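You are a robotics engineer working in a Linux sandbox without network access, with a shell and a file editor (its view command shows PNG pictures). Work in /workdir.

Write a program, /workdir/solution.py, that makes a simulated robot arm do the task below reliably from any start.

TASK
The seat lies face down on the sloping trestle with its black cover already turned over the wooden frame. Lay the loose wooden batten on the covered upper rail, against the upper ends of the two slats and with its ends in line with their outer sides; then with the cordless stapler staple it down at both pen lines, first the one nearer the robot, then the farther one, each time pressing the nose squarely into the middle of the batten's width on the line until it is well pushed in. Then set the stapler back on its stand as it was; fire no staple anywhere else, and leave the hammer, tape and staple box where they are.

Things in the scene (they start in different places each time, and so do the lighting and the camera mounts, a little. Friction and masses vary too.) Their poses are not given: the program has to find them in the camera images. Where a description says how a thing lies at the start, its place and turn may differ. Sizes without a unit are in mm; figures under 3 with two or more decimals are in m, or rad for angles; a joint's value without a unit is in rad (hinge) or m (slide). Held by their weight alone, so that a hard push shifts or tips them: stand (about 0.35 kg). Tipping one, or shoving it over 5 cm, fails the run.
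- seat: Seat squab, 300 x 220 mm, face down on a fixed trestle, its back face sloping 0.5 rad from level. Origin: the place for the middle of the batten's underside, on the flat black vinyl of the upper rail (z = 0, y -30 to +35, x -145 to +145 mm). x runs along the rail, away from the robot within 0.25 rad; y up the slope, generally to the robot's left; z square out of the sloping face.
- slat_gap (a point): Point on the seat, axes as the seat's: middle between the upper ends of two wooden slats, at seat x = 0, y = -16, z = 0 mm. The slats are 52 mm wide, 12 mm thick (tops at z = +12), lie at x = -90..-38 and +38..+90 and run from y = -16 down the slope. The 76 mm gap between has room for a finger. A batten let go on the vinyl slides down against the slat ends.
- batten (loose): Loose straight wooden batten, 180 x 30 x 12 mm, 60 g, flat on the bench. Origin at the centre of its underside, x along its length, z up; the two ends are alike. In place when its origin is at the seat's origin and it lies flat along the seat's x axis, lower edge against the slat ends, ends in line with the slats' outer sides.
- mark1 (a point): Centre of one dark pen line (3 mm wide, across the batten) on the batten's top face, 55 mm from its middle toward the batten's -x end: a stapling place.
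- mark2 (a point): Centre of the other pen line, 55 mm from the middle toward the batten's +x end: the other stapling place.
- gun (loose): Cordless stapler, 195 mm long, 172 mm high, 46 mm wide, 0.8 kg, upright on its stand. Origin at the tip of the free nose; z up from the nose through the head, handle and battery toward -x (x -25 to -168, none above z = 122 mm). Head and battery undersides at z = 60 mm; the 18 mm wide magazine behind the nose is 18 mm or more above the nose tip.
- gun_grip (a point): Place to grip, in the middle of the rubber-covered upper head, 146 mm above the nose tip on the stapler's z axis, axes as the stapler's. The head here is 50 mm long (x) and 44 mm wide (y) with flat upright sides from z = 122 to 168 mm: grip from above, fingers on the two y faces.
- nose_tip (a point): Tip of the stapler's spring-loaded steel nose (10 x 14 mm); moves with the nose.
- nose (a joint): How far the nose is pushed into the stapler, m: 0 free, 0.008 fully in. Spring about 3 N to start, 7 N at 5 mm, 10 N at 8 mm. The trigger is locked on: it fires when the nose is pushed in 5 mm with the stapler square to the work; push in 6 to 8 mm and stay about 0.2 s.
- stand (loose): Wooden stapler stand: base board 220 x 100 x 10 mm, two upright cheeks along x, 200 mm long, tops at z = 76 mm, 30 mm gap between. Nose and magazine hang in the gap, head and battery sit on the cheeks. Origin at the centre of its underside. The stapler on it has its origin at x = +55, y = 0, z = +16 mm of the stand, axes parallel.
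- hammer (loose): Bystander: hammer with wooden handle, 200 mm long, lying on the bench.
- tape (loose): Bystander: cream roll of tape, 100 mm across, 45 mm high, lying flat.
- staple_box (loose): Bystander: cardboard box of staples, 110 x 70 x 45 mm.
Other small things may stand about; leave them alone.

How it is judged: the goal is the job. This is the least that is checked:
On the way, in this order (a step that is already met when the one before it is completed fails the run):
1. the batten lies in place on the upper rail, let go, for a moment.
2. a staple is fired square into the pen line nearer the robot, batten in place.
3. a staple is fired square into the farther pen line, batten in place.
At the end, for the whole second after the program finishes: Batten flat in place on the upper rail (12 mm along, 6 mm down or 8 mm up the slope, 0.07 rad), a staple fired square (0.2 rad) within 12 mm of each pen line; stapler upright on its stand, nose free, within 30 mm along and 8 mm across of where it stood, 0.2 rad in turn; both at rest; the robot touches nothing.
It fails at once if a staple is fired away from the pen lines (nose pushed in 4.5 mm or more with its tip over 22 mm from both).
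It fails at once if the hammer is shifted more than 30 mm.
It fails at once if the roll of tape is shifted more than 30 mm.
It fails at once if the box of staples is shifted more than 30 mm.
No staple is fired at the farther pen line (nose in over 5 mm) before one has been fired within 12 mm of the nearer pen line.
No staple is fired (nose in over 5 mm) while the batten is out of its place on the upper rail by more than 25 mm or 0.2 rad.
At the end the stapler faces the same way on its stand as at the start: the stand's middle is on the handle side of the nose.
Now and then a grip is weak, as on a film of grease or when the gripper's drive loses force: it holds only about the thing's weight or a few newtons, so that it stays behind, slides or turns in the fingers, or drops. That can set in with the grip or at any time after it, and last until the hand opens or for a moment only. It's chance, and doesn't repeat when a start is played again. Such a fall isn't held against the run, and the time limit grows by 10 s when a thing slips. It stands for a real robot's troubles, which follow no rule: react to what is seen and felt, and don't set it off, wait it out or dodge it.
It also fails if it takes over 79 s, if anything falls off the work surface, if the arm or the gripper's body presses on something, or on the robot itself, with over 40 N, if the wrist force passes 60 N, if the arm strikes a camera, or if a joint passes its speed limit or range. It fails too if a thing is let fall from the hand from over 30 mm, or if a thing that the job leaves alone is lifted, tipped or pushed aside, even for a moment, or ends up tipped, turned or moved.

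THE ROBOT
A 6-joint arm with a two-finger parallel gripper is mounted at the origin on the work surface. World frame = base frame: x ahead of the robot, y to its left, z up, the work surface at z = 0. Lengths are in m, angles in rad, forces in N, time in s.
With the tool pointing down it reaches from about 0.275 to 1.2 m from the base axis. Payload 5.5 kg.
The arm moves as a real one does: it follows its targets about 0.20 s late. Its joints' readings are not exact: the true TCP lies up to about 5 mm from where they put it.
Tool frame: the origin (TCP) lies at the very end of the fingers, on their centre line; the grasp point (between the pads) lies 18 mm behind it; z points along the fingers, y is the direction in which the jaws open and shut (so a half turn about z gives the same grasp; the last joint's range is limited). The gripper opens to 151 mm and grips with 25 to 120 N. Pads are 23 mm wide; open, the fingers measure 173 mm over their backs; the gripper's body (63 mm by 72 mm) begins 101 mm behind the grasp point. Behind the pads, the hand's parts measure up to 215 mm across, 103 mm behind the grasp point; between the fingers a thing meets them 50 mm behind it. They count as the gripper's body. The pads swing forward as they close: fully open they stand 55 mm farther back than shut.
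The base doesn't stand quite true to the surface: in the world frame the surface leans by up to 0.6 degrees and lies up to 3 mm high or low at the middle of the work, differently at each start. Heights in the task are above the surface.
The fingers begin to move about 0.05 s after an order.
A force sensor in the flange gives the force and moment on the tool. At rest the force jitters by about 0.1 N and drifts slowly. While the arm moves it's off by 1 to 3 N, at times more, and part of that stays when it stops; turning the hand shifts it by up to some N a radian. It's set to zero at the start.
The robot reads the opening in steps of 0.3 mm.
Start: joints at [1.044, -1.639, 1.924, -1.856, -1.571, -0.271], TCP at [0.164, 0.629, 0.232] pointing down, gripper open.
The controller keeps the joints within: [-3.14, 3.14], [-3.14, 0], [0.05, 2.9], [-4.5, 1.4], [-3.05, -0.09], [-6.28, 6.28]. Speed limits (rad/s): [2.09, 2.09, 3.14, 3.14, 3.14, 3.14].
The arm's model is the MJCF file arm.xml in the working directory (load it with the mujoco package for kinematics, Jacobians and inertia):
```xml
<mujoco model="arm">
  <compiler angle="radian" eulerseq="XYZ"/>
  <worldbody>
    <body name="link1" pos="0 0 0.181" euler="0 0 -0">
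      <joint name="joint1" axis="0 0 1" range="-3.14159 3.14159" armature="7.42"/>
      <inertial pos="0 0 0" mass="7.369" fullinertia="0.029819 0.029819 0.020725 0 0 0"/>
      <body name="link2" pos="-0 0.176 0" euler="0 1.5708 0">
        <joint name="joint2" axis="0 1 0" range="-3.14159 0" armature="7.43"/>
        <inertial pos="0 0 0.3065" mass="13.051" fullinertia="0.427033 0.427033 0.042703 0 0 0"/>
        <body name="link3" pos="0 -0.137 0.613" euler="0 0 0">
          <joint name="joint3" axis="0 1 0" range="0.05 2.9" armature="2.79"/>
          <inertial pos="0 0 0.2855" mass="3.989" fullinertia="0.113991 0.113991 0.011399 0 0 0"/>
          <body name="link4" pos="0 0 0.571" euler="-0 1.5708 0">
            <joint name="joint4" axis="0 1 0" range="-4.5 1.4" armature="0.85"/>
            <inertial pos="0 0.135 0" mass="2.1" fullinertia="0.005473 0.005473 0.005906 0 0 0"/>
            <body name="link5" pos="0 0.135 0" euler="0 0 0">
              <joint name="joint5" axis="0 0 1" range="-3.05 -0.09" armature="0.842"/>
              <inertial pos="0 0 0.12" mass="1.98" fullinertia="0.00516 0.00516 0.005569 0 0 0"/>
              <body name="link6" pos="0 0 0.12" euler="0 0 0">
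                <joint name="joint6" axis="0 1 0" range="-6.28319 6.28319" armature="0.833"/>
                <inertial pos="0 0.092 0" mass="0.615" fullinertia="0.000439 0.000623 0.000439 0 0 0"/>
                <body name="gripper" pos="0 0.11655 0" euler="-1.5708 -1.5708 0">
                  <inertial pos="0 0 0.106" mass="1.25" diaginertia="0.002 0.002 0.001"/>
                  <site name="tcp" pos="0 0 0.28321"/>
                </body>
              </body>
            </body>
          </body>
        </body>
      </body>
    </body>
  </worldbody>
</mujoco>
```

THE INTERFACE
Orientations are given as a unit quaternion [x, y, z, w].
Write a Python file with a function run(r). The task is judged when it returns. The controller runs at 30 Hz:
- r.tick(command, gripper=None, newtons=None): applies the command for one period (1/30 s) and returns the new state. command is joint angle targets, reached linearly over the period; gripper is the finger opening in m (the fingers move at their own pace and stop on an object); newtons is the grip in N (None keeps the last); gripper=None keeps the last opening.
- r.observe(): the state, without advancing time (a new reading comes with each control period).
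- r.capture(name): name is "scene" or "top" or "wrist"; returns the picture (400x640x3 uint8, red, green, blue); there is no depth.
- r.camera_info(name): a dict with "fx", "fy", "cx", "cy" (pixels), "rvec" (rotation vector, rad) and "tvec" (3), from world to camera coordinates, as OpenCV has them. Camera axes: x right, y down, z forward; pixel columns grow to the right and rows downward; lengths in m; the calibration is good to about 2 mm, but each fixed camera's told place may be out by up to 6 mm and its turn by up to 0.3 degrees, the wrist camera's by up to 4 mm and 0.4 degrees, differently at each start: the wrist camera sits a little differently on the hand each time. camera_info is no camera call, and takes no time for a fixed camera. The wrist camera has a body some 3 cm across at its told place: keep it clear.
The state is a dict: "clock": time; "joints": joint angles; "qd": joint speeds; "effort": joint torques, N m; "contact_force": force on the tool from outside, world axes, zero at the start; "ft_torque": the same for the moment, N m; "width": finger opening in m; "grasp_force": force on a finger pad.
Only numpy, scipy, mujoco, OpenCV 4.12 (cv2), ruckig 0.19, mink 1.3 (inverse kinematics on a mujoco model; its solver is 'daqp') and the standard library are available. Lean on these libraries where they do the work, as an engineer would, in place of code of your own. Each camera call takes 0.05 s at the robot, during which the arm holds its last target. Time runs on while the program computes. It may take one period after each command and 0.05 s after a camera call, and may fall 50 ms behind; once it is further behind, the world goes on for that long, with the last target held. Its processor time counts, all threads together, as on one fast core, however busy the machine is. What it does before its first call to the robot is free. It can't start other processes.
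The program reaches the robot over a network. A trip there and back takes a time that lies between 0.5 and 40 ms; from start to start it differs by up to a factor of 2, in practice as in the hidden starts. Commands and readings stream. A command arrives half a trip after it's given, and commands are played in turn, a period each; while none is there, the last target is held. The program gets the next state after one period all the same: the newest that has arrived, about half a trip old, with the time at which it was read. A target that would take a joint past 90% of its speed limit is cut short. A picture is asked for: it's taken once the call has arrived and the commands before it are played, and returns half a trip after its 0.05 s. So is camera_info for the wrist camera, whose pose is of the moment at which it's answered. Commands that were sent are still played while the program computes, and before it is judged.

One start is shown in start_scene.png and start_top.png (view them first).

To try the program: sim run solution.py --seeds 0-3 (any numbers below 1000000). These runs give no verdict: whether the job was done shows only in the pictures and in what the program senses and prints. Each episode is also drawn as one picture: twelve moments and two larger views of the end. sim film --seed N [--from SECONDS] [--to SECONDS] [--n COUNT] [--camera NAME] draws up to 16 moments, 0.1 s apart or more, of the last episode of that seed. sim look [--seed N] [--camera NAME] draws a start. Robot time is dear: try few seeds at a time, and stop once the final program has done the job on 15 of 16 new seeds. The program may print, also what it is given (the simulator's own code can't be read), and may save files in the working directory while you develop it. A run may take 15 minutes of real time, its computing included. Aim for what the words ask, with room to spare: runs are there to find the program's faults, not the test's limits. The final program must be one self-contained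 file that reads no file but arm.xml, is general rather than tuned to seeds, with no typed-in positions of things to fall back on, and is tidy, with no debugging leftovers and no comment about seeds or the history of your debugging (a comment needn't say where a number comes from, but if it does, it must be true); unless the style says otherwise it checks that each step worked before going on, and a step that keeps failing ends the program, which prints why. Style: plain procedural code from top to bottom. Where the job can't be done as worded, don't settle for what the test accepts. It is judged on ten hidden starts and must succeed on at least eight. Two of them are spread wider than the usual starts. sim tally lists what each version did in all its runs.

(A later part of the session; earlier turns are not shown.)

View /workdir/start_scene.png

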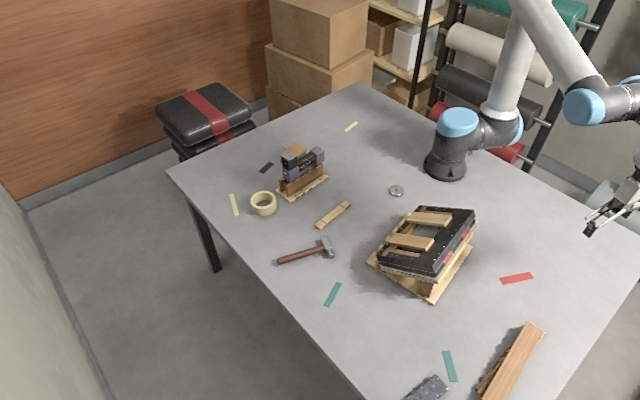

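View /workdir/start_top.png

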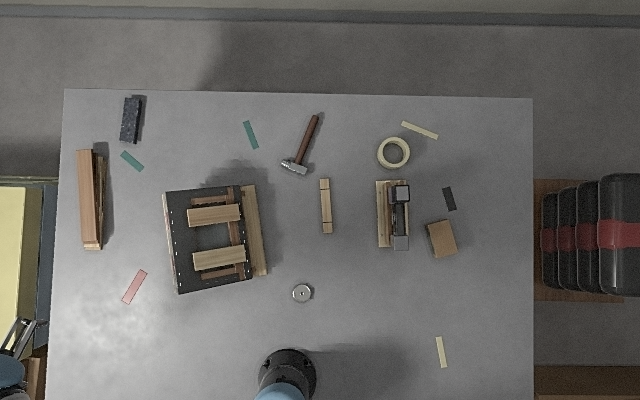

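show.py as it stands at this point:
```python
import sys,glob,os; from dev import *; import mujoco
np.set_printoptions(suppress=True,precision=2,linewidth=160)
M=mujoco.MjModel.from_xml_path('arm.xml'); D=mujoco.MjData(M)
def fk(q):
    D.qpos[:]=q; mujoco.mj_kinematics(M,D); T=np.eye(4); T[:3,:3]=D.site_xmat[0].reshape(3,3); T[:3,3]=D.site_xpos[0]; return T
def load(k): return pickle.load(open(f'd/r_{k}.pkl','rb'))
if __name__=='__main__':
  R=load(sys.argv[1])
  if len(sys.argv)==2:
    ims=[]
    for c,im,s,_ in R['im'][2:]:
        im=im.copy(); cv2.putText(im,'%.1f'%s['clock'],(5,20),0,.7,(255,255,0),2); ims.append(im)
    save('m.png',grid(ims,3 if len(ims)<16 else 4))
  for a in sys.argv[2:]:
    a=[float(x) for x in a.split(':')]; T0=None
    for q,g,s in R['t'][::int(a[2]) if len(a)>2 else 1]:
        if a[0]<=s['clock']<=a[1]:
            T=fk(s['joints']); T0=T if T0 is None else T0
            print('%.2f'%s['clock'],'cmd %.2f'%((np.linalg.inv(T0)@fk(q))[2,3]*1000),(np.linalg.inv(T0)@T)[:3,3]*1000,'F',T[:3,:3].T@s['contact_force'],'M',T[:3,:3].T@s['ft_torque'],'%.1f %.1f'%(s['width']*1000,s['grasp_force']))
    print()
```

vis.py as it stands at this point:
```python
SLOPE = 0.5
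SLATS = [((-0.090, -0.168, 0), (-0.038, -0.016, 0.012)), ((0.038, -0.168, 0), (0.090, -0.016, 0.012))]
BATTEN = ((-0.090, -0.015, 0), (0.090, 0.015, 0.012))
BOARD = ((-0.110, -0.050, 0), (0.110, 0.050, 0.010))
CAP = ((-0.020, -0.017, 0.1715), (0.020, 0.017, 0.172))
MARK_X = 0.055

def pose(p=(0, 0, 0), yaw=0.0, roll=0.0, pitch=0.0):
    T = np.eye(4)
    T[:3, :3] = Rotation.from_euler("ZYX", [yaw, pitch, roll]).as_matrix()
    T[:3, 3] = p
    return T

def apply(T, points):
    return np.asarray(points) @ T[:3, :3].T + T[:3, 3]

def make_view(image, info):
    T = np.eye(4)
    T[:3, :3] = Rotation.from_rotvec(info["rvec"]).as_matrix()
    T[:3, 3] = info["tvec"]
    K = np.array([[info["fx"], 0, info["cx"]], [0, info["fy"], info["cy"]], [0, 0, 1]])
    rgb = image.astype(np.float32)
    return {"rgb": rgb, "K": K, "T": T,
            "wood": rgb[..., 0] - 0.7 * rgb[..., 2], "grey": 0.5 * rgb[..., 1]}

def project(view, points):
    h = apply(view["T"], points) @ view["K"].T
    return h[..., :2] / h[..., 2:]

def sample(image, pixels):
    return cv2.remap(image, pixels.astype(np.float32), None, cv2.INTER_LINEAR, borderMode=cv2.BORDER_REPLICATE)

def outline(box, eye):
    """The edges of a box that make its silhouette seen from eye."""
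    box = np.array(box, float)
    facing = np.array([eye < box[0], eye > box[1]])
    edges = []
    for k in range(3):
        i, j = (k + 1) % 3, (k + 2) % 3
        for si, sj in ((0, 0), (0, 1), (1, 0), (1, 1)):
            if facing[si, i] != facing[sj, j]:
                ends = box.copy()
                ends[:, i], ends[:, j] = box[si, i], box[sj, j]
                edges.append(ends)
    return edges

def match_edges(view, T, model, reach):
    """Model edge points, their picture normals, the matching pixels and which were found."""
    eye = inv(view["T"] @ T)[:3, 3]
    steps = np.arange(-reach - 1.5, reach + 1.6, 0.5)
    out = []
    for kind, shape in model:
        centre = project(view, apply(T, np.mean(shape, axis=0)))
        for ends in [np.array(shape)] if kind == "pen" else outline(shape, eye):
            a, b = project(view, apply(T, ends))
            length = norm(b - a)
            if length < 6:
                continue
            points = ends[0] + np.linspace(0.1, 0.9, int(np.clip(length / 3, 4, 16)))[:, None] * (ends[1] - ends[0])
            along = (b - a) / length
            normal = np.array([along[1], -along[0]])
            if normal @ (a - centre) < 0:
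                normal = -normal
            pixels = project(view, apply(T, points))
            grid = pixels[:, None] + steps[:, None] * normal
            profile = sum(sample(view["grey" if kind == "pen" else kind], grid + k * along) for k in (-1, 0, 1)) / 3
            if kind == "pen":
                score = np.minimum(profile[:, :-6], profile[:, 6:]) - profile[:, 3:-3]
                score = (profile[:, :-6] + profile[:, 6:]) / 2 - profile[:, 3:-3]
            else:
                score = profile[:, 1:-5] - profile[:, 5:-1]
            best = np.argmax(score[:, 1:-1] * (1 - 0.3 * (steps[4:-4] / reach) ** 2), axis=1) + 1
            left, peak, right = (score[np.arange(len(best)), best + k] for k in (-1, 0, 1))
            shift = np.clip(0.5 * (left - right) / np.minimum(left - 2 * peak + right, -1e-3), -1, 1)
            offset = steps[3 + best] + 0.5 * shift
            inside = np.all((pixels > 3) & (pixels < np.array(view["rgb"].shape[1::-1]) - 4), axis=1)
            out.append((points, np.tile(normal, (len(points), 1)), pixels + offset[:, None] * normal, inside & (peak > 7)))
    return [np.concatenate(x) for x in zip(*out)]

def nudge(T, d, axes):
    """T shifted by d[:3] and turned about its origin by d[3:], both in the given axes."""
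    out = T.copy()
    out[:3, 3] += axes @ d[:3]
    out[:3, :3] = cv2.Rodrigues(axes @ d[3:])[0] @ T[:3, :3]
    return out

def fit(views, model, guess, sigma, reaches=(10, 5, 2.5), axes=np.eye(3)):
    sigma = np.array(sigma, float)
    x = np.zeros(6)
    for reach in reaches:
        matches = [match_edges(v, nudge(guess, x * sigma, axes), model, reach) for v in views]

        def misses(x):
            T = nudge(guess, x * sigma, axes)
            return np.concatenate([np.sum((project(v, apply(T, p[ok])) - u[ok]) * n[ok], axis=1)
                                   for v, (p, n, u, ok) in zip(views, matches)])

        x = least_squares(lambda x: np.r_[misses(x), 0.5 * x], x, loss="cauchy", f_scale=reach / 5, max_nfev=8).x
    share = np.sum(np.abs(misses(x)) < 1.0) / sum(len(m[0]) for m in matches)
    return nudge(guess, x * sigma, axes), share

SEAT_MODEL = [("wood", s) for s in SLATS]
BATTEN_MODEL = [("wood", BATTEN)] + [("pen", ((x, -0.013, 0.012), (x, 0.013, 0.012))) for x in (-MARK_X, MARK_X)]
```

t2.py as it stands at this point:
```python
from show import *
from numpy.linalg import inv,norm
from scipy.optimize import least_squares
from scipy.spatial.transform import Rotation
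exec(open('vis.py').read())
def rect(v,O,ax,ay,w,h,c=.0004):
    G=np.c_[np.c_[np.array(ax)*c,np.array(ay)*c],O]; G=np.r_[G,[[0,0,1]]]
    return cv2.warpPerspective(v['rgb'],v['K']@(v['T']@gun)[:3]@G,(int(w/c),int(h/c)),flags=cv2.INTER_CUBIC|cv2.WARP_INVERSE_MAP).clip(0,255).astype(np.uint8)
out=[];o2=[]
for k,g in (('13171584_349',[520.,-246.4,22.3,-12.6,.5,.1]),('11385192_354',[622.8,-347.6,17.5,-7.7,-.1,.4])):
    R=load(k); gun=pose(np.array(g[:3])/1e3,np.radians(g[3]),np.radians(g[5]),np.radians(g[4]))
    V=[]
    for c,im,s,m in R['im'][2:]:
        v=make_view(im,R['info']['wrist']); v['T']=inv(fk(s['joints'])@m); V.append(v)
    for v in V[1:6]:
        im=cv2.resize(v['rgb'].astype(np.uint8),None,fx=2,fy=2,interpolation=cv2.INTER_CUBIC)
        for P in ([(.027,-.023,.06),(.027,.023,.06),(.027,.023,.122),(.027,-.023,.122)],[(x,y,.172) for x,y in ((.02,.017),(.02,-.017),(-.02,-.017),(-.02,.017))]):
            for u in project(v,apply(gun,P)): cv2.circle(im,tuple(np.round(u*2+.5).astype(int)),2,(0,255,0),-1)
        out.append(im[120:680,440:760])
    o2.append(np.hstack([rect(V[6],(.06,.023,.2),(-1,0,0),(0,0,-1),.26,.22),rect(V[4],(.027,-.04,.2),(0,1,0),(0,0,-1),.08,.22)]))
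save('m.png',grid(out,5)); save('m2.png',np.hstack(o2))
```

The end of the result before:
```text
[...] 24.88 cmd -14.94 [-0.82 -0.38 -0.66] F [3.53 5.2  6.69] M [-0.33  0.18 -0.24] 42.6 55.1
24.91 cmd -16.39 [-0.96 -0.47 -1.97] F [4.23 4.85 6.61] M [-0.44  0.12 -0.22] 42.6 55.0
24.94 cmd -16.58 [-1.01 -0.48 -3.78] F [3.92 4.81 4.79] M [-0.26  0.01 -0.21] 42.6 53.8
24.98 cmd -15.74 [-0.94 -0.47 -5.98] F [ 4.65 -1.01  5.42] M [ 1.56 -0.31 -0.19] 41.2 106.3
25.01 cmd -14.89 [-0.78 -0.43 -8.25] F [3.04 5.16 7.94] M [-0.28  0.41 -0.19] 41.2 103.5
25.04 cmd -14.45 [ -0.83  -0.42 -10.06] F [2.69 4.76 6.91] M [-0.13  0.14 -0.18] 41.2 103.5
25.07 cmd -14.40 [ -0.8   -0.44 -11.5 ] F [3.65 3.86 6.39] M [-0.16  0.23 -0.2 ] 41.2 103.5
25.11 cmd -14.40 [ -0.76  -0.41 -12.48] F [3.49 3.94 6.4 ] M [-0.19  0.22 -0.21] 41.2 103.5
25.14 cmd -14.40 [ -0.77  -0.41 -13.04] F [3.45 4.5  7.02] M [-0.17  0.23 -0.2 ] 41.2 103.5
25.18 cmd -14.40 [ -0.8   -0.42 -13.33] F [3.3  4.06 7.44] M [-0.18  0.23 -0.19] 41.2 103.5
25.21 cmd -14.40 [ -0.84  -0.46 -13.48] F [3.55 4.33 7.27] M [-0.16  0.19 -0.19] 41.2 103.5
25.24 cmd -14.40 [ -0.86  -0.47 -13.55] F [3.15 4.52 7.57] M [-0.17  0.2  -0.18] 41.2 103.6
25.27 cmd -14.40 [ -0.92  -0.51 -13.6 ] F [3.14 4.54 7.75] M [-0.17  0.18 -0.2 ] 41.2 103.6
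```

```bash
cd /workdir; cat > part1.py <<'E'
"""Lay a batten on a sloping seat, staple it at both pen lines and put the stapler back.

The fixed cameras find the things roughly; the wrist camera then measures each one by
fitting its edges. What the hand holds is measured by the same camera, so that errors of
the camera's mount cancel, and every contact is found by force.
Poses are 4 x 4 matrices in the world frame unless said otherwise.
"""
import cv2
import mink
import mujoco
import numpy as np
import ruckig
from numpy.linalg import inv, norm
from scipy.optimize import least_squares
from scipy.spatial.transform import Rotation

cv2.setNumThreads(1)

# ---------------------------------------------------------------- the things

SLOPE = 0.5
MARKS_X = (-0.055, 0.055)      # pen lines along the batten, the nearer one first
THICKNESS = 0.012              # of batten and slats
GUN_ON_STAND = (0.055, 0, 0.016)
GUN_GRIP_Z = 0.146

# Edge models: (picture channel, shape). A shape of two points is a box, brighter in that
# channel than its surroundings, or for "pen" a dark line. One of three points is a single
# edge and a point on its brighter side.
SLAT_EDGES = [("wood", ((-0.090, -0.168, 0), (-0.038, -0.016, THICKNESS))),
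              ("wood", ((0.038, -0.168, 0), (0.090, -0.016, THICKNESS)))]
PEN_EDGES = [("pen", ((x, -0.013, THICKNESS), (x, 0.013, THICKNESS))) for x in MARKS_X]
BATTEN_EDGES = [("wood", ((-0.090, -0.015, 0), (0.090, 0.015, THICKNESS)))] + PEN_EDGES
STAND_EDGES = [("wood", ((-0.110, -0.050, 0), (0.110, 0.050, 0.010)))]
CAP_EDGES = [("grey", ((-0.020, -0.017, 0.1715), (0.020, 0.017, 0.172)))]
HEAD_EDGES = CAP_EDGES + [
    ("grey", ((0.0225, -0.018, 0.122), (0.0225, 0.018, 0.122), (0.0225, 0, 0.1))),
    ("purple", ((0.0225, -0.018, 0.122), (0.0225, 0.018, 0.122), (0.0225, 0, 0.1))),
    ("purple", ((0.0245, -0.018, 0.062), (0.0245, 0.018, 0.062), (0.0245, 0, 0.1)))]

# ---------------------------------------------------------------- poses

DOWN = np.diag([1.0, -1.0, -1.0, 1.0])     # the tool pointing against a thing's z axis


def pose(p=(0, 0, 0), yaw=0.0, roll=0.0, pitch=0.0):
    T = np.eye(4)
    T[:3, :3] = Rotation.from_euler("ZYX", [yaw, pitch, roll]).as_matrix()
    T[:3, 3] = p
    return T


def apply(T, points):
    return np.asarray(points) @ T[:3, :3].T + T[:3, 3]


def raised(T, height):
    return pose((0, 0, height)) @ T


def at_height(T, z):
    return raised(T, z - T[2, 3])


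def yaw_of(T):
    return np.arctan2(T[1, 0], T[0, 0])


def nudge(T, d, axes=np.eye(3)):
    """T shifted by d[:3] and turned about its origin by d[3:], both in the given axes."""
    out = T.copy()
    out[:3, 3] += axes @ d[:3]
    out[:3, :3] = cv2.Rodrigues(axes @ d[3:])[0] @ T[:3, :3]
    return out


def offset(A, B):
    """Shift and turn from A to B, in the axes of A."""
    T = inv(A) @ B
    return np.r_[T[:3, 3], Rotation.from_matrix(T[:3, :3]).as_rotvec()]


# ---------------------------------------------------------------- pictures

def extrinsics(info):
    return nudge(pose(info["tvec"]), np.r_[0, 0, 0, info["rvec"]])


def make_view(image, info, world_to_camera):
    rgb = image.astype(np.float32)
    red, green, blue = cv2.split(rgb)
    return {"K": np.array([[info["fx"], 0, info["cx"]], [0, info["fy"], info["cy"]], [0, 0, 1]]),
            "T": world_to_camera, "rgb": rgb, "wood": red - 0.7 * blue, "pen": 0.5 * green,
            "grey": 7.5 * np.sqrt(green), "purple": 250 * (blue - green) / (green + 40)}


def project(view, points):
    h = apply(view["T"], points) @ view["K"].T
    return h[..., :2] / h[..., 2:]


def sample(image, pixels):
    return cv2.remap(image, pixels.astype(np.float32), None, cv2.INTER_LINEAR,
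                     borderMode=cv2.BORDER_REPLICATE)


def silhouette(box, eye):
    """The edges of a box that make its outline as seen from the eye."""
    facing = np.array([eye < box[0], eye > box[1]])
    edges = []
    for i, j in ((0, 1), (1, 2), (2, 0)):
        for side_i, side_j in np.ndindex(2, 2):
            if facing[side_i, i] != facing[side_j, j]:
                ends = box.copy()
                ends[:, i], ends[:, j] = box[side_i, i], box[side_j, j]
                edges.append(ends)
    return edges


def match_edge(view, T, channel, ends, inside, reach):
    """Look up to reach pixels across one model edge for the step or dark line in the picture.

    Returns points on the edge, its normal in the picture, the matching pixels and which matched.
    """
    a, b, centre = project(view, apply(T, [ends[0], ends[1], inside]))
    count = int(np.clip(norm(b - a) / 3, 2, 16))
    points = ends[0] + np.linspace(0.1, 0.9, count)[:, None] * (ends[1] - ends[0])
    along = (b - a) / max(norm(b - a), 1e-6)
    normal = np.array([along[1], -along[0]])
    if normal @ (a - centre) < 0:
        normal = -normal
    pixels = project(view, apply(T, points))
    steps = np.arange(-reach - 2, reach + 2.1, 0.5)
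    scan = pixels[:, None] + steps[:, None] * normal
    profile = np.mean([sample(view[channel], scan + k * along) for k in (-1, 0, 1)], axis=0)
    if channel == "pen":
        score = (profile[:, :-6] + profile[:, 6:]) / 2 - profile[:, 3:-3]
    else:
        score = profile[:, 1:-5] - profile[:, 5:-1]
    best = 1 + np.argmax(score[:, 1:-1] * (1 - 0.3 * (steps[4:-4] / reach) ** 2), axis=1)
    left, peak, right = (score[np.arange(count), best + k] for k in (-1, 0, 1))
    fraction = np.clip(0.5 * (left - right) / np.minimum(left - 2 * peak + right, -1e-3), -1, 1)
    found = pixels + (steps[3 + best] + 0.5 * fraction)[:, None] * normal
    in_picture = np.all((pixels > 3) & (pixels < np.array(view["pen"].shape[::-1]) - 4), axis=1)
    return points, np.tile(normal, (count, 1)), found, in_picture & (peak > 7)


def match_model(view, T, model, reach):
    eye = inv(view["T"] @ T)[:3, 3]
    matches = []
    for channel, shape in model:
        shape = np.array(shape, float)
        edges = silhouette(shape, eye) if len(shape) == 2 and channel != "pen" else [shape[:2]]
        matches += [match_edge(view, T, channel, ends, shape.mean(axis=0), reach) for ends in edges]
    return [np.concatenate(column) for column in zip(*matches)]


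def fit(views, model, guess, spread, reaches, axes=np.eye(3)):
    """The pose near the guess at which the model's edges lie on those in the views.

    spread is how far the guess may be off in shift and turn along the given axes.
    Also returns the share of the model's edge points that were seen there.
    """
    def misses(x):
        T = nudge(guess, x * spread, axes)
        return np.concatenate([np.sum((project(v, apply(T, points[ok])) - found[ok]) * normals[ok], axis=1)
                               for v, (points, normals, found, ok) in zip(views, matches)])

    def residuals(x):
        miss, scale = misses(x), reach / 5
        return np.r_[np.sign(miss) * scale * np.sqrt(np.log1p((miss / scale) ** 2)), 0.7 * x]

    x = np.zeros(6)
    for reach in reaches:
        matches = [match_model(v, nudge(guess, x * spread, axes), model, reach) for v in views]
        x = least_squares(residuals, x, max_nfev=8).x
    share = np.sum(np.abs(misses(x)) < 1.0) / sum(len(m[0]) for m in matches)
    return nudge(guess, x * spread, axes), share


def lattice(xs, ys, zs):
    return np.stack(np.meshgrid(xs, ys, zs), axis=-1).reshape(-1, 3)


def fit_held_gun(view, tool, guess):
    """Fit the stapler between the pads, where it can only slide and turn in their plane."""
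    grip = pose((0, 0, GUN_GRIP_Z))
    model = [(channel, np.array(shape) - grip[:3, 3]) for channel, shape in HEAD_EDGES]
    T, share = fit([view], model, guess @ grip, (0.004, 0.003, 0.006, 0.001, 0.08, 0.004), (5, 3, 2), tool[:3, :3])
    return T @ inv(grip), share


def search_held_gun(view, tool):
    """Rough poses of a stapler that has moved far in the fingers, likeliest first."""
    across = (-0.012, 0, 0.012)
    probes = [("grey", 1.0, lattice((-0.017, 0.017), (-0.014, 0, 0.014), [0.172])),
              ("grey", -0.4, lattice((-0.015, 0, 0.015), (-0.020, 0.020), [0.169])),
              ("grey", -0.6, lattice([0.024], across, (0.128, 0.167))),
              ("purple", 1.0, lattice([0.024], across, (0.070, 0.118))),
              ("purple", -0.5, lattice([0.024], across, (0.052, 0.130)))]
    shifts = lattice(np.arange(-0.016, 0.017, 0.002), [0], np.arange(-0.02, 0.032, 0.003))
    ranked = []
    for pitch in np.arange(-0.3, 0.8, 0.05):
        turned = pose(pitch=pitch) @ pose((0, 0, -GUN_GRIP_Z))
        score = 0
        for channel, weight, points in probes:
            pixels = project(view, apply(tool @ DOWN, apply(turned, points) + shifts[:, None]))
            score = score + weight * np.clip(sample(view[channel], pixels), -10, 75).mean(axis=1)
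        ranked.append((score.max(), tool @ DOWN @ pose(shifts[np.argmax(score)]) @ turned))
    return [T for _, T in sorted(ranked, key=lambda item: -item[0])]
E
cat > t3.py <<'E'
from show import *; import time
exec(open('part1.py').read())
def sh(T): return np.round(np.r_[T[:3,3]*1000,np.degrees(Rotation.from_matrix(T[:3,:3]).as_euler('ZYX'))],1)
for k,g in (('13171584_349',[520.,-246.4,22.3,-12.6,.5,.1]),('11385192_354',[622.8,-347.6,17.5,-7.7,-.1,.4])):
    R=load(k); gun=pose(np.array(g[:3])/1e3,np.radians(g[3]),np.radians(g[5]),np.radians(g[4]))
    for c,im,s,m in R['im'][3:8]:
        v=make_view(im,R['info']['wrist'],inv(fk(s['joints'])@m)); o=[]
        for ch,shape in HEAD_EDGES:
            shape=np.array(shape)
            for e in (silhouette(shape,inv(v['T']@gun)[:3,3]) if len(shape)==2 else [shape[:2]]):
                p,n,u,ok=match_edge(v,gun,ch,e,shape.mean(0),4)
                if len(p)>3: o.append(np.median(((u-project(v,apply(gun,p)))*n).sum(1)[ok]) if ok.any() else np.nan)
        print(np.array(o))
for f in sorted(glob.glob('d/r_*')):
    R=pickle.load(open(f,'rb')); print(f)
    for c,im,s,m in R['im'][3:]:
        if not (.04<s['width']<.046 or .054<s['width']<.058): continue
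        tool=fk(s['joints']); v=make_view(im,R['info']['wrist'],inv(tool@m))
        t=time.process_time(); T,q=fit_held_gun(v,tool,tool@pose((0,0,.125))@DOWN)
        rs=[fit_held_gun(v,tool,G) for G in search_held_gun(v,tool)[:6]]; T2,q2=max(rs,key=lambda a:a[1])
        print('  %.1f'%s['clock'],sh(inv(tool)@T),round(q,2),sh(inv(tool)@T2),round(q2,2),round(time.process_time()-t,2))
E
python t3.py
```

```text
[ 1.04 -0.57  1.93 -0.58 -2.67 -2.02  2.3 ]
[ 0.86 -0.38 -0.46  1.65 -1.53 -1.67  1.94]
[ 0.94 -0.24 -0.   -0.09  1.28 -2.19  2.5 ]
[ 0.58 -0.34  0.36 -0.23 -2.05 -0.85  2.91]
[ 1.06 -0.56  0.45  0.47 -0.65   nan  3.12]
[ 0.25  0.33  1.28 -1.17 -1.33 -3.18  2.1 ]
[ 0.35  0.29  1.5   1.27 -0.84 -2.61  2.15]
[ 0.15  0.39  0.25  0.23 -3.91 -1.83  1.45]
[ 0.11  0.51 -1.07  0.79 -0.52  0.99 -0.06]
[ 0.41 -0.02  0.99 -0.66 -4.5  -3.1   2.68]
d/r_09445260_1193.pkl
  22.4 [  2.1   0.9 124.1   0.1  -0.1 180. ] 0.9 [  1.9   1.  124.    0.   -0.2 180. ] 0.91 0.13
  23.5 [  2.    1.  124.    0.   -0.2 180. ] 0.88 [  1.9   1.  124.1   0.1  -0.2 180. ] 0.86 0.13
  27.4 [  1.3   1.2 124.2   0.   -0.4 180. ] 0.79 [  2.8   1.2 124.1   0.    0.1 180. ] 0.86 0.13
  31.6 [  2.4   1.3 123.6   0.   -0.1 180. ] 0.74 [  2.2   1.2 124.    0.   -0.1 180. ] 0.9 0.13
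  37.8 [  1.5   1.  124.2   0.   -0.3 180. ] 0.8 [  1.4   1.  124.2   0.   -0.4 180. ] 0.8 0.13
d/r_10730919_1113.pkl
  19.8 [  2.6  -0.4 125.4  -0.    0.4 180. ] 0.82 [   2.6   -0.5  125.5   -0.     0.4 -180. ] 0.82 0.13
  20.9 [  3.   -0.4 125.4   0.1   0.5 180. ] 0.88 [  3.   -0.4 125.4   0.1   0.5 180. ] 0.88 0.13
  24.7 [   5.9   -0.5  125.7    0.     1.6 -180. ] 0.78 [   5.9   -0.5  125.6    0.     1.6 -180. ] 0.78 0.13
  29.1 [   6.5   -0.5  125.8   -0.     1.8 -180. ] 0.7 [   5.2   -0.5  125.6   -0.     1.4 -180. ] 0.79 0.13
  35.1 [  2.6  -0.4 125.3   0.    0.3 180. ] 0.89 [  2.7  -0.4 125.2   0.    0.4 180. ] 0.9 0.13
d/r_10816188_769.pkl
  21.6 [   2.9    1.4  123.1    0.     0.9 -180. ] 0.78 [   2.8    1.5  123.2    0.     0.9 -180. ] 0.78 0.13
  22.5 [   4.8    1.8  120.1   -0.    -0.3 -180. ] 0.65 [   2.9    1.3  137.8    0.     1.1 -180. ] 0.82 0.14
d/r_10970322_1122.pkl
  20.2 [   2.5    0.5  123.8   -0.     0.4 -180. ] 0.88 [   2.4    0.5  124.    -0.     0.4 -180. ] 0.89 0.13
  21.3 [  3.2   0.5 123.9  -0.    0.6 180. ] 0.88 [  3.2   0.4 124.1  -0.    0.7 180. ] 0.89 0.14
  25.1 [  2.2   0.5 123.9  -0.1   0.3 180. ] 0.86 [  2.1   0.4 124.4  -0.1   0.3 180. ] 0.87 0.14
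  29.4 [  1.6   0.3 124.5  -0.1   0.1 180. ] 0.85 [  1.6   0.2 125.   -0.1   0.2 180. ] 0.86 0.14
  35.3 [  3.1   0.5 123.9  -0.    0.6 180. ] 0.88 [  3.1   0.5 124.   -0.    0.6 180. ] 0.89 0.14
d/r_11385192_354.pkl
  6.2 [   2.6    1.2  124.2    0.1    0.6 -180. ] 0.8 [   2.5    1.2  124.3    0.1    0.6 -180. ] 0.79 0.14
  7.1 [  -7.5    1.8  107.8   -0.1   -5.2 -180. ] 0.43 [ 18.3   1.4 133.9   0.1   6.2 180. ] 0.75 0.14
  8.1 [  -0.     2.   107.4   -0.    -2.6 -180. ] 0.44 [  39.7    1.3  143.2    0.    14.8 -180. ] 0.75 0.14
  9.2 [  -6.8    1.8  107.8   -0.    -4.8 -180. ] 0.37 [ 37.5   1.2 133.9  -0.1  15.7 180. ] 0.51 0.14
  10.7 [ -4.4   1.4 131.8   0.   -1.9 180. ] 0.25 [ -50.     1.2  128.4    0.   -19.6 -180. ] 0.68 0.14
  13.3 [-11.4  -0.9 118.9   0.   -4.4 180. ] 0.1 [ -94.9   -3.5   92.2   -0.   -41.8 -180. ] 0.19 0.13
d/r_11385192_790.pkl
  21.2 [  2.5  -1.9 124.6  -0.    0.6 180. ] 0.84 [  2.5  -1.9 124.6  -0.    0.6 180. ] 0.85 0.14
  22.4 [  2.7  -1.9 124.7  -0.1   0.6 180. ] 0.84 [   2.8   -2.   125.1   -0.1    0.8 -180. ] 0.86 0.14
  26.1 [   2.2   -2.   124.2   -0.     0.4 -180. ] 0.77 [  2.2  -2.  124.   -0.    0.3 180. ] 0.77 0.14
d/r_11698027_1127.pkl
  21.6 [   2.2    1.3  124.    -0.1    0.3 -180. ] 0.9 [   2.1    1.1  124.6   -0.1    0.3 -180. ] 0.9 0.14
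  22.7 [  2.8   1.2 124.4  -0.1   0.5 180. ] 0.89 [  2.7   1.1 124.6  -0.1   0.5 180. ] 0.89 0.14
  26.5 [  3.5   1.1 124.2  -0.1   0.7 180. ] 0.73 [  3.2   1.1 124.4  -0.1   0.6 180. ] 0.75 0.14
  30.5 [   1.5    0.8  128.4   -0.1    1.1 -180. ] 0.62 [ 14.7   1.4 123.9  -0.    4.8 180. ] 0.74 0.14
  36.2 [   2.     0.9  128.6   -0.1    1.3 -180. ] 0.65 [  15.7    1.1  125.9   -0.1    5.5 -180. ] 0.76 0.14
d/r_13108741_1094.pkl
  20.3 [   2.2    0.3  124.9    0.     0.6 -180. ] 0.83 [   2.2    0.3  124.8    0.     0.6 -180. ] 0.85 0.13
  21.4 [   2.6    0.3  125.1    0.     0.8 -180. ] 0.84 [   2.5    0.3  124.9    0.     0.7 -180. ] 0.85 0.14
  24.7 [   4.3    0.3  124.7    0.     1.4 -180. ] 0.78 [   4.3    0.1  125.3    0.     1.5 -180. ] 0.79 0.13
  29.0 [   4.     0.1  125.7    0.     1.5 -180. ] 0.87 [   4.1    0.1  125.8    0.     1.5 -180. ] 0.89 0.14
  34.5 [   2.8    0.3  125.5    0.     0.9 -180. ] 0.76 [   2.6    0.3  125.2    0.     0.8 -180. ] 0.77 0.13
d/r_13171584_1189.pkl
  24.5 [  2.1   1.2 122.9   0.   -0.4 180. ] 0.89 [  2.1   1.2 123.4   0.   -0.3 180. ] 0.89 0.13
  25.6 [   6.     1.2  129.6    0.1    2.6 -180. ] 0.54 [  3.4   1.2 129.4   0.1   0.1 180. ] 0.84 0.13
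  29.2 [ -2.7   1.7 126.7   0.   -1.9 180. ] 0.48 [  5.9   1.2 129.8   0.1   1.1 180. ] 0.81 0.13
  33.0 [  1.5   1.5 127.5  -0.   -0.3 180. ] 0.53 [  4.9   1.  130.9   0.1   0.9 180. ] 0.87 0.13
  38.4 [   5.9    1.1  129.9    0.1    2.5 -180. ] 0.54 [  3.7   1.2 129.2   0.1   0.2 180. ] 0.86 0.13
d/r_13171584_349.pkl
  6.0 [  2.8   1.1 122.5   0.1  -0.2 180. ] 0.92 [  2.8   1.1 122.7   0.   -0.2 180. ] 0.94 0.13
  7.0 [  -9.2    0.8  135.1   -0.1   -2.9 -180. ] 0.46 [  19.2    0.9  133.8    0.1    6.2 -180. ] 0.8 0.13
  8.0 [   1.5    1.6  114.2   -0.    -1.8 -180. ] 0.45 [ 40.6   0.9 143.4   0.   14.6 180. ] 0.77 0.13
  9.1 [   2.5    0.9  130.2   -0.     0.9 -180. ] 0.41 [ 41.9   0.7 132.7  -0.1  16.3 180. ] 0.49 0.13
  10.6 [   3.4    1.   132.6    0.1    1.  -180. ] 0.38 [ -23.7    1.   131.5    0.   -11.3 -180. ] 0.78 0.13
  13.2 [  2.1   0.3 121.1  -0.    0.2 180. ] 0.09 [-95.4  -4.2  99.6  -0.  -40.4 180. ] 0.18 0.12
d/r_14438741_1202.pkl
  22.9 [  2.7   1.4 124.6   0.1   0.3 180. ] 0.83 [   2.7    1.4  124.5    0.1    0.3 -180. ] 0.83 0.13
  24.0 [  3.    1.4 124.6   0.1   0.5 180. ] 0.82 [   2.9    1.4  124.7    0.1    0.4 -180. ] 0.83 0.13
  27.8 [  4.4   1.4 123.8   0.1   0.7 180. ] 0.77 [   4.7    1.4  124.1    0.1    0.9 -180. ] 0.77 0.13
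  32.0 [  0.1   1.4 123.8   0.1  -0.8 180. ] 0.73 [  4.4   1.5 123.3   0.    0.6 180. ] 0.75 0.13
  38.1 [  2.9   1.4 124.4   0.1   0.4 180. ] 0.82 [   2.8    1.3  124.8    0.1    0.4 -180. ] 0.83 0.13
```

```bash
cd /workdir; python - <<'E'
s=open('part1.py').read()
s=s.replace("0.0225","0.0238").replace("(0.0245, -0.018, 0.062), (0.0245, 0.018, 0.062), (0.0245, 0, 0.1)","(0.026, -0.018, 0.061), (0.026, 0.018, 0.061), (0.026, 0, 0.1)").replace("np.arange(-0.3, 0.8, 0.05)","np.arange(-0.8, 0.5, 0.05)")
open('part1.py','w').write(s)
E
sed -i 's/\[:6\]/[:3]/' t3.py; python t3.py | cut -c1-130 | awk 'NR>10'
cat > part2.py <<'E'


# ---------------------------------------------------------------- rough search from above

CELL = 0.003
PLAN_CORNER = (0.15, -0.70)    # the searched part of the bench: its corner and size in cells
PLAN_SIZE = (290, 470)

# Templates: (colour, height, [(weight, x from, x to, y from, y to), ...]) in the thing's axes.
SEAT_TEMPLATE = [
    ("pale wood", 0.13, [(0.25, -0.088, -0.040, -0.130, -0.025), (0.25, 0.040, 0.088, -0.130, -0.025),
                         (-0.25, -0.034, 0.034, -0.100, -0.025), (-0.25, -0.090, 0.090, -0.015, 0.020)]),
    ("black", 0.13, [(0.5, -0.140, 0.140, -0.015, 0.030)])]
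BATTEN_TEMPLATE = [
    ("pale wood", THICKNESS, [(1.0, -0.090, 0.090, -0.013, 0.013),
                              (-0.4, -0.090, 0.090, 0.019, 0.030), (-0.4, -0.090, 0.090, -0.030, -0.019),
                              (-0.15, 0.094, 0.105, -0.015, 0.015), (-0.15, -0.105, -0.094, -0.015, 0.015)])]
STAND_TEMPLATE = [
    ("wood", 0.01, [(0.35, -0.108, 0.108, 0.020, 0.048), (0.35, -0.108, 0.108, -0.048, -0.020),
                    (-0.2, -0.110, 0.110, 0.054, 0.070), (-0.2, -0.110, 0.110, -0.070, -0.054),
                    (0.1, 0.090, 0.108, -0.050, 0.050),
                    (-0.15, 0.114, 0.130, -0.050, 0.050), (-0.15, -0.130, -0.114, -0.050, 0.050)]),
    ("black", 0.14, [(0.3, -0.060, 0.030, -0.012, 0.012)]),
    ("wood", 0.18, [(-0.3, 0.035, 0.075, -0.020, 0.020)])]


def plan(view, image, height):
    """The image as a map of the level plane at that height."""
    cells = np.array([[CELL, 0, PLAN_CORNER[0]], [0, CELL, PLAN_CORNER[1]], [0, 0, height], [0, 0, 1]])
    return cv2.warpPerspective(image, view["K"] @ view["T"][:3] @ cells, PLAN_SIZE,
                               flags=cv2.INTER_LINEAR | cv2.WARP_INVERSE_MAP)


def colours(view):
    """How much each pixel is of each colour, 0 to 1, taking the bench as the neutral grey."""
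    bench = np.median(plan(view, view["rgb"], 0).reshape(-1, 3), axis=0)
    red, green, blue = cv2.split(view["rgb"] / bench)
    wood = (np.clip(((red - blue) / (red + blue + 0.1) - 0.04) / 0.08, 0, 1)
            * np.clip((red - green) / (red + green + 0.1) / 0.02, 0, 1))
    return {"wood": wood, "pale wood": wood * np.clip((red - 0.75) / 0.3, 0, 1),
            "black": (1 - wood) * np.clip((0.75 - (red + green + blue) / 3) / 0.25, 0, 1)}


def search(view, template, yaws, count=1):
    """The places where the template fits best, as (score, level pose), the best first."""
    colour = colours(view)
    layers = [(plan(view, colour[name], height), patches) for name, height, patches in template]
    X, Y = np.meshgrid(*[np.arange(-52, 53) * CELL] * 2)
    scores = np.zeros((len(yaws), *PLAN_SIZE[::-1]), np.float32)
    for score, yaw in zip(scores, yaws):
        x, y = X * np.cos(yaw) + Y * np.sin(yaw), Y * np.cos(yaw) - X * np.sin(yaw)
        for layer, patches in layers:
            kernel = np.zeros(X.shape, np.float32)
            for weight, x0, x1, y0, y1 in patches:
                inside = (x >= x0) & (x <= x1) & (y >= y0) & (y <= y1)
                kernel += weight * inside / inside.sum()
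            score += cv2.filter2D(layer, -1, kernel, borderType=cv2.BORDER_CONSTANT)
    places = []
    for _ in range(count):
        k, j, i = np.unravel_index(np.argmax(scores), scores.shape)
        places.append((scores[k, j, i], pose((PLAN_CORNER[0] + i * CELL, PLAN_CORNER[1] + j * CELL, 0), yaws[k])))
        scores[:, max(j - 15, 0):j + 16, max(i - 15, 0):i + 16] = -1
    return places
E
cat > t5.py <<'E'
from show import *; import time
exec(open('part1.py').read()+open('part2.py').read())
for i in range(20):
    im,inf=S[i]['top']; v=make_view(im,inf,extrinsics(inf)); t=time.process_time()
    a=search(v,SEAT_TEMPLATE,np.arange(-.4,.41,.05),2); b=search(v,BATTEN_TEMPLATE,np.arange(-np.pi/2,np.pi/2,.07),3); c=search(v,STAND_TEMPLATE,np.arange(-1.2,1.21,.06),2)
    t=time.process_time()-t
    fs=[]
    for s,T in b:
        T,q=fit([v],BATTEN_EDGES,T,(.005,.005,.003,.003,.003,.05),(3,2)); m=match_model(v,T,PEN_EDGES,1.5); fs+=[q,m[3].mean()]
    print(i,round(t,2),*[np.array([s for s,_ in x]) for x in (a,b,c)],np.array(fs),b[1][1][:2,3],c[1][1][:2,3])
E
python t5.py
```

```text
d/r_09445260_1193.pkl
  22.4 [ -1.6   0.8 124.9   0.1  -1.3 180. ] 0.91 [ -1.6   0.8 125.1   0.1  -1.2 180. ] 0.92 0.09
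  23.5 [ -0.5   0.9 124.6   0.   -1.  180. ] 0.87 [ -0.4   0.9 124.8   0.1  -0.9 180. ] 0.87 0.09
  27.4 [ -1.5   0.9 125.3   0.   -1.2 180. ] 0.86 [ -1.5   0.9 125.4   0.   -1.2 180. ] 0.86 0.09
  31.6 [ -2.2   0.9 125.4   0.   -1.4 180. ] 0.87 [ -2.2   0.9 125.5   0.   -1.4 180. ] 0.89 0.09
  37.8 [ -0.5   1.  124.4   0.   -1.  180. ] 0.82 [ -0.5   0.9 124.7   0.   -0.9 180. ] 0.82 0.09
d/r_10730919_1113.pkl
  19.8 [  -0.5   -0.6  126.4    0.    -0.5 -180. ] 0.89 [ -0.6  -0.6 126.4   0.   -0.5 180. ] 0.89 0.09
  20.9 [ -0.1  -0.6 126.6   0.1  -0.3 180. ] 0.88 [ -0.1  -0.6 126.5   0.1  -0.3 180. ] 0.86 0.09
  24.7 [   1.3   -0.8  127.4    0.     0.3 -180. ] 0.78 [   1.3   -0.8  127.3    0.     0.3 -180. ] 0.78 0.09
  29.1 [   1.9   -0.9  127.5   -0.     0.6 -180. ] 0.79 [   1.8   -0.9  127.6   -0.     0.5 -180. ] 0.79 0.09
  35.1 [ -0.3  -0.5 126.2   0.1  -0.5 180. ] 0.84 [ -0.3  -0.5 126.2   0.1  -0.5 180. ] 0.86 0.09
d/r_10816188_769.pkl
  21.6 [  -0.1    1.2  124.3    0.     0.1 -180. ] 0.83 [  -0.2    1.2  124.5    0.     0.1 -180. ] 0.84 0.09
  22.5 [   2.7    1.8  120.7    0.    -0.6 -180. ] 0.6 [   0.3    1.3  138.6    0.1    0.3 -180. ] 0.82 0.09
d/r_10970322_1122.pkl
  20.2 [  -0.7    0.3  125.1    0.    -0.5 -180. ] 0.76 [  -0.6    0.3  125.2    0.    -0.5 -180. ] 0.77 0.09
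  21.3 [  -0.1    0.2  125.4    0.    -0.2 -180. ] 0.77 [  -0.1    0.2  125.5    0.    -0.2 -180. ] 0.77 0.09
  25.1 [ -1.1   0.2 125.7  -0.1  -0.6 180. ] 0.81 [  -1.     0.1  125.7   -0.1   -0.6 -180. ] 0.82 0.09
  29.4 [ -1.4   0.1 125.7  -0.1  -0.7 180. ] 0.81 [  -1.4    0.1  125.7   -0.1   -0.7 -180. ] 0.82 0.09
  35.3 [  -0.5    0.2  125.5   -0.    -0.4 -180. ] 0.78 [  -0.5    0.2  125.4   -0.    -0.4 -180. ] 0.78 0.08
d/r_11385192_354.pkl
  6.2 [  -0.1    1.1  125.     0.1   -0.2 -180. ] 0.79 [  -0.1    1.1  125.     0.1   -0.2 -180. ] 0.79 0.09
  7.1 [ -12.8    1.8  106.5   -0.1   -7.  -180. ] 0.41 [  15.5    1.4  134.4    0.     5.3 -180. ] 0.71 0.09
  8.1 [  -4.6    2.   107.     0.    -4.1 -180. ] 0.43 [  36.6    1.2  144.9   -0.    13.9 -180. ] 0.79 0.09
  9.2 [ -11.2    1.8  106.9   -0.    -6.3 -180. ] 0.37 [  76.4    1.   120.1   -0.1   28.7 -180. ] 0.75 0.08
  10.7 [ -7.7   1.4 134.1   0.1  -4.  180. ] 0.45 [ -24.6    1.3  132.5    0.   -11.1 -180. ] 0.7 0.09
  13.3 [ -4.3  -0.8 119.3   0.   -2.1 180. ] 0.09 [ 120.7    2.9  123.4    0.    45.7 -180. ] 0.17 0.08
d/r_11385192_790.pkl
  21.2 [  -0.4   -2.1  125.5   -0.    -0.2 -180. ] 0.89 [  -0.3   -2.1  125.4   -0.    -0.2 -180. ] 0.88 0.09
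  22.4 [   0.1   -2.1  125.7   -0.1   -0.1 -180. ] 0.8 [  0.   -2.1 125.7  -0.1  -0.1 180. ] 0.85 0.09
  26.1 [  -0.8   -2.3  125.8   -0.1   -0.3 -180. ] 0.82 [  -0.9   -2.2  125.4   -0.1   -0.5 -180. ] 0.84 0.09
d/r_11698027_1127.pkl
  21.6 [  -0.8    1.   125.5   -0.1   -0.5 -180. ] 0.83 [  -0.9    1.   125.6   -0.1   -0.5 -180. ] 0.86 0.09
  22.7 [ -0.2   1.  125.5  -0.   -0.3 180. ] 0.89 [ -0.1   1.  125.7  -0.   -0.3 180. ] 0.89 0.09
  26.5 [  -1.2    0.9  125.6   -0.    -0.7 -180. ] 0.72 [  -1.3    0.9  125.7   -0.    -0.7 -180. ] 0.73 0.09
  30.5 [ 11.7   1.2 125.3  -0.1   4.  180. ] 0.78 [  11.6    1.2  125.3   -0.1    4.  -180. ] 0.78 0.09
  36.2 [ 12.2   1.3 125.3  -0.1   4.2 180. ] 0.78 [  12.1    1.2  125.7   -0.1    4.3 -180. ] 0.79 0.09
d/r_13108741_1094.pkl
  20.3 [  -1.3    0.2  126.2    0.    -0.3 -180. ] 0.85 [  -1.2    0.2  126.1    0.    -0.3 -180. ] 0.87 0.09
  21.4 [  -0.7    0.1  127.     0.     0.  -180. ] 0.85 [  -0.7    0.1  127.2    0.     0.  -180. ] 0.85 0.09
  24.7 [  -0.3   -0.1  126.9    0.     0.2 -180. ] 0.75 [  -0.4   -0.   126.7    0.     0.1 -180. ] 0.75 0.09
  29.0 [  -1.    -0.1  127.     0.    -0.  -180. ] 0.8 [  -1.    -0.1  127.3    0.     0.  -180. ] 0.8 0.09
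  34.5 [  -0.9    0.1  127.2    0.    -0.  -180. ] 0.82 [  -0.9    0.1  127.2    0.    -0.  -180. ] 0.82 0.09
d/r_13171584_1189.pkl
  24.5 [ -0.7   1.2 123.5   0.1  -1.3 180. ] 0.76 [ -0.7   1.1 123.7   0.1  -1.3 180. ] 0.77 0.09
  25.6 [  0.2   1.1 130.3   0.1  -0.8 180. ] 0.89 [  0.1   1.1 130.3   0.1  -0.8 180. ] 0.88 0.09
  29.2 [  0.8   0.9 131.2   0.1  -0.4 180. ] 0.76 [  0.7   0.9 131.4   0.1  -0.4 180. ] 0.76 0.09
  33.0 [  -2.2    0.9  131.6    0.    -1.4 -180. ] 0.75 [  -2.2    0.9  131.7    0.    -1.4 -180. ] 0.78 0.09
  38.4 [ -0.    1.1 130.4   0.1  -0.9 180. ] 0.86 [  0.    1.  130.9   0.1  -0.8 180. ] 0.87 0.09
d/r_13171584_349.pkl
  6.0 [ -0.4   0.9 123.7   0.   -1.  180. ] 0.91 [ -0.4   0.9 123.8   0.   -1.  180. ] 0.91 0.09
  7.0 [ -10.1    0.8  135.    -0.1   -3.1 -180. ] 0.55 [ 16.    0.8 134.9   0.1   5.3 180. ] 0.83 0.1
  8.0 [  -3.1    1.6  113.7   -0.    -3.3 -180. ] 0.47 [  37.8    0.7  145.    -0.    13.8 -180. ] 0.82 0.1
  9.1 [ 11.8   1.  130.3  -0.1   5.7 180. ] 0.43 [  77.7    0.6  120.    -0.    28.3 -180. ] 0.84 0.09
  10.6 [ -3.3   1.  132.7   0.   -1.5 180. ] 0.38 [ -28.9    0.9  130.8    0.   -13.1 -180. ] 0.72 0.1
  13.2 [  -2.4    0.7  118.5   -0.    -1.5 -180. ] 0.1 [ 124.9    4.7  114.1    0.    49.5 -180. ] 0.21 0.09
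d/r_14438741_1202.pkl
  22.9 [  -0.1    1.3  125.4    0.1   -0.5 -180. ] 0.89 [ -0.1   1.2 125.6   0.1  -0.4 180. ] 0.92 0.09
  24.0 [  0.    1.2 125.7   0.1  -0.4 180. ] 0.89 [  0.1   1.2 125.8   0.1  -0.3 180. ] 0.93 0.09
  27.8 [ -0.4   1.3 124.8   0.1  -0.8 180. ] 0.78 [ -0.4   1.3 125.    0.1  -0.7 180. ] 0.79 0.08
  32.0 [ -3.    1.3 124.6   0.1  -1.7 180. ] 0.84 [ -2.9   1.3 124.8   0.1  -1.6 180. ] 0.85 0.08
  38.1 [  -0.     1.2  125.6    0.1   -0.4 -180. ] 0.89 [ -0.    1.2 125.8   0.1  -0.4 180. ] 0.89 0.08
0 0.9 [0.84 0.51] [0.87 0.74 0.71] [0.67 0.5 ] [1.   1.   0.46 0.   0.87 0.  ] [0.65 0.7 ] [0.75 0.3 ]
1 0.92 [0.82 0.51] [0.89 0.69 0.62] [0.7  0.45] [1.   1.   0.46 0.   0.36 0.  ] [0.52 0.69] [0.61 0.41]
2 0.97 [0.9  0.54] [0.91 0.72 0.65] [0.81 0.46] [1.   1.   0.84 0.   0.82 0.  ] [ 0.5  -0.18] [0.73 0.22]
3 0.96 [0.97 0.55] [0.91 0.65 0.63] [0.71 0.47] [1.   1.   0.47 0.   0.49 0.  ] [ 0.56 -0.37] [0.65 0.25]
4 0.94 [0.96 0.56] [0.9  0.64 0.63] [0.7 0.5] [1.   1.   0.53 0.25 0.52 0.25] [ 0.47 -0.34] [0.61 0.34]
5 0.95 [0.95 0.56] [0.89 0.78 0.64] [0.72 0.5 ] [0.98 1.   0.43 0.   0.48 0.25] [0.65 0.69] [0.58 0.37]
6 0.92 [0.86 0.51] [0.79 0.76 0.62] [0.64 0.5 ] [1.   1.   0.47 0.   0.65 0.25] [0.64 0.69] [0.74 0.32]
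7 0.9 [0.94 0.56] [0.9  0.78 0.74] [0.69 0.51] [1.   1.   0.45 0.   0.85 0.25] [0.64 0.69] [0.6  0.33]
8 0.94 [0.91 0.54] [0.91 0.77 0.7 ] [0.75 0.46] [1.   1.   0.46 0.   0.84 0.  ] [0.65 0.69] [0.52 0.67]
9 0.94 [0.93 0.55] [0.87 0.72 0.72] [0.74 0.49] [1.   1.   0.46 0.   0.82 0.  ] [0.65 0.69] [0.65 0.36]
10 0.91 [0.96 0.54] [0.91 0.69 0.66] [0.7  0.44] [1.   1.   0.48 0.   0.45 0.  ] [0.65 0.69] [0.78 0.12]
11 0.87 [0.94 0.54] [0.9  0.71 0.65] [0.71 0.46] [1.   1.   0.45 0.   0.47 0.  ] [0.64 0.69] [0.5  0.67]
12 0.82 [0.97 0.55] [0.91 0.73 0.57] [0.72 0.5 ] [1.   1.   0.43 0.   0.37 0.  ] [0.65 0.69] [0.29 0.28]
13 0.88 [0.89 0.53] [0.92 0.73 0.67] [0.74 0.42] [1.   1.   0.45 0.   0.36 0.  ] [0.65 0.7 ] [0.48 0.25]
14 0.91 [0.9  0.54] [0.84 0.74 0.69] [0.74 0.49] [0.95 1.   0.46 0.   0.8  0.25] [0.64 0.69] [0.64 0.33]
15 0.93 [0.82 0.5 ] [0.78 0.64 0.63] [0.69 0.49] [1.   1.   0.25 0.   0.53 0.25] [0.64 0.7 ] [0.33 0.34]
16 0.93 [0.95 0.56] [0.9  0.71 0.68] [0.91 0.51] [0.95 1.   0.51 0.25 0.42 0.  ] [ 0.51 -0.18] [0.7  0.31]
17 0.9 [0.76 0.45] [0.89 0.72 0.67] [0.63 0.4 ] [1.   1.   0.78 0.25 0.39 0.  ] [ 0.54 -0.29] [0.68 0.25]
18 0.94 [0.96 0.55] [0.84 0.75 0.71] [0.75 0.51] [1.   1.   0.45 0.   0.89 0.25] [0.65 0.69] [0.29 0.25]
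19 0.93 [0.76 0.48] [0.87 0.7  0.66] [0.74 0.45] [0.96 1.   0.87 0.25 0.72 0.  ] [ 0.49 -0.24] [0.72 0.35]
```

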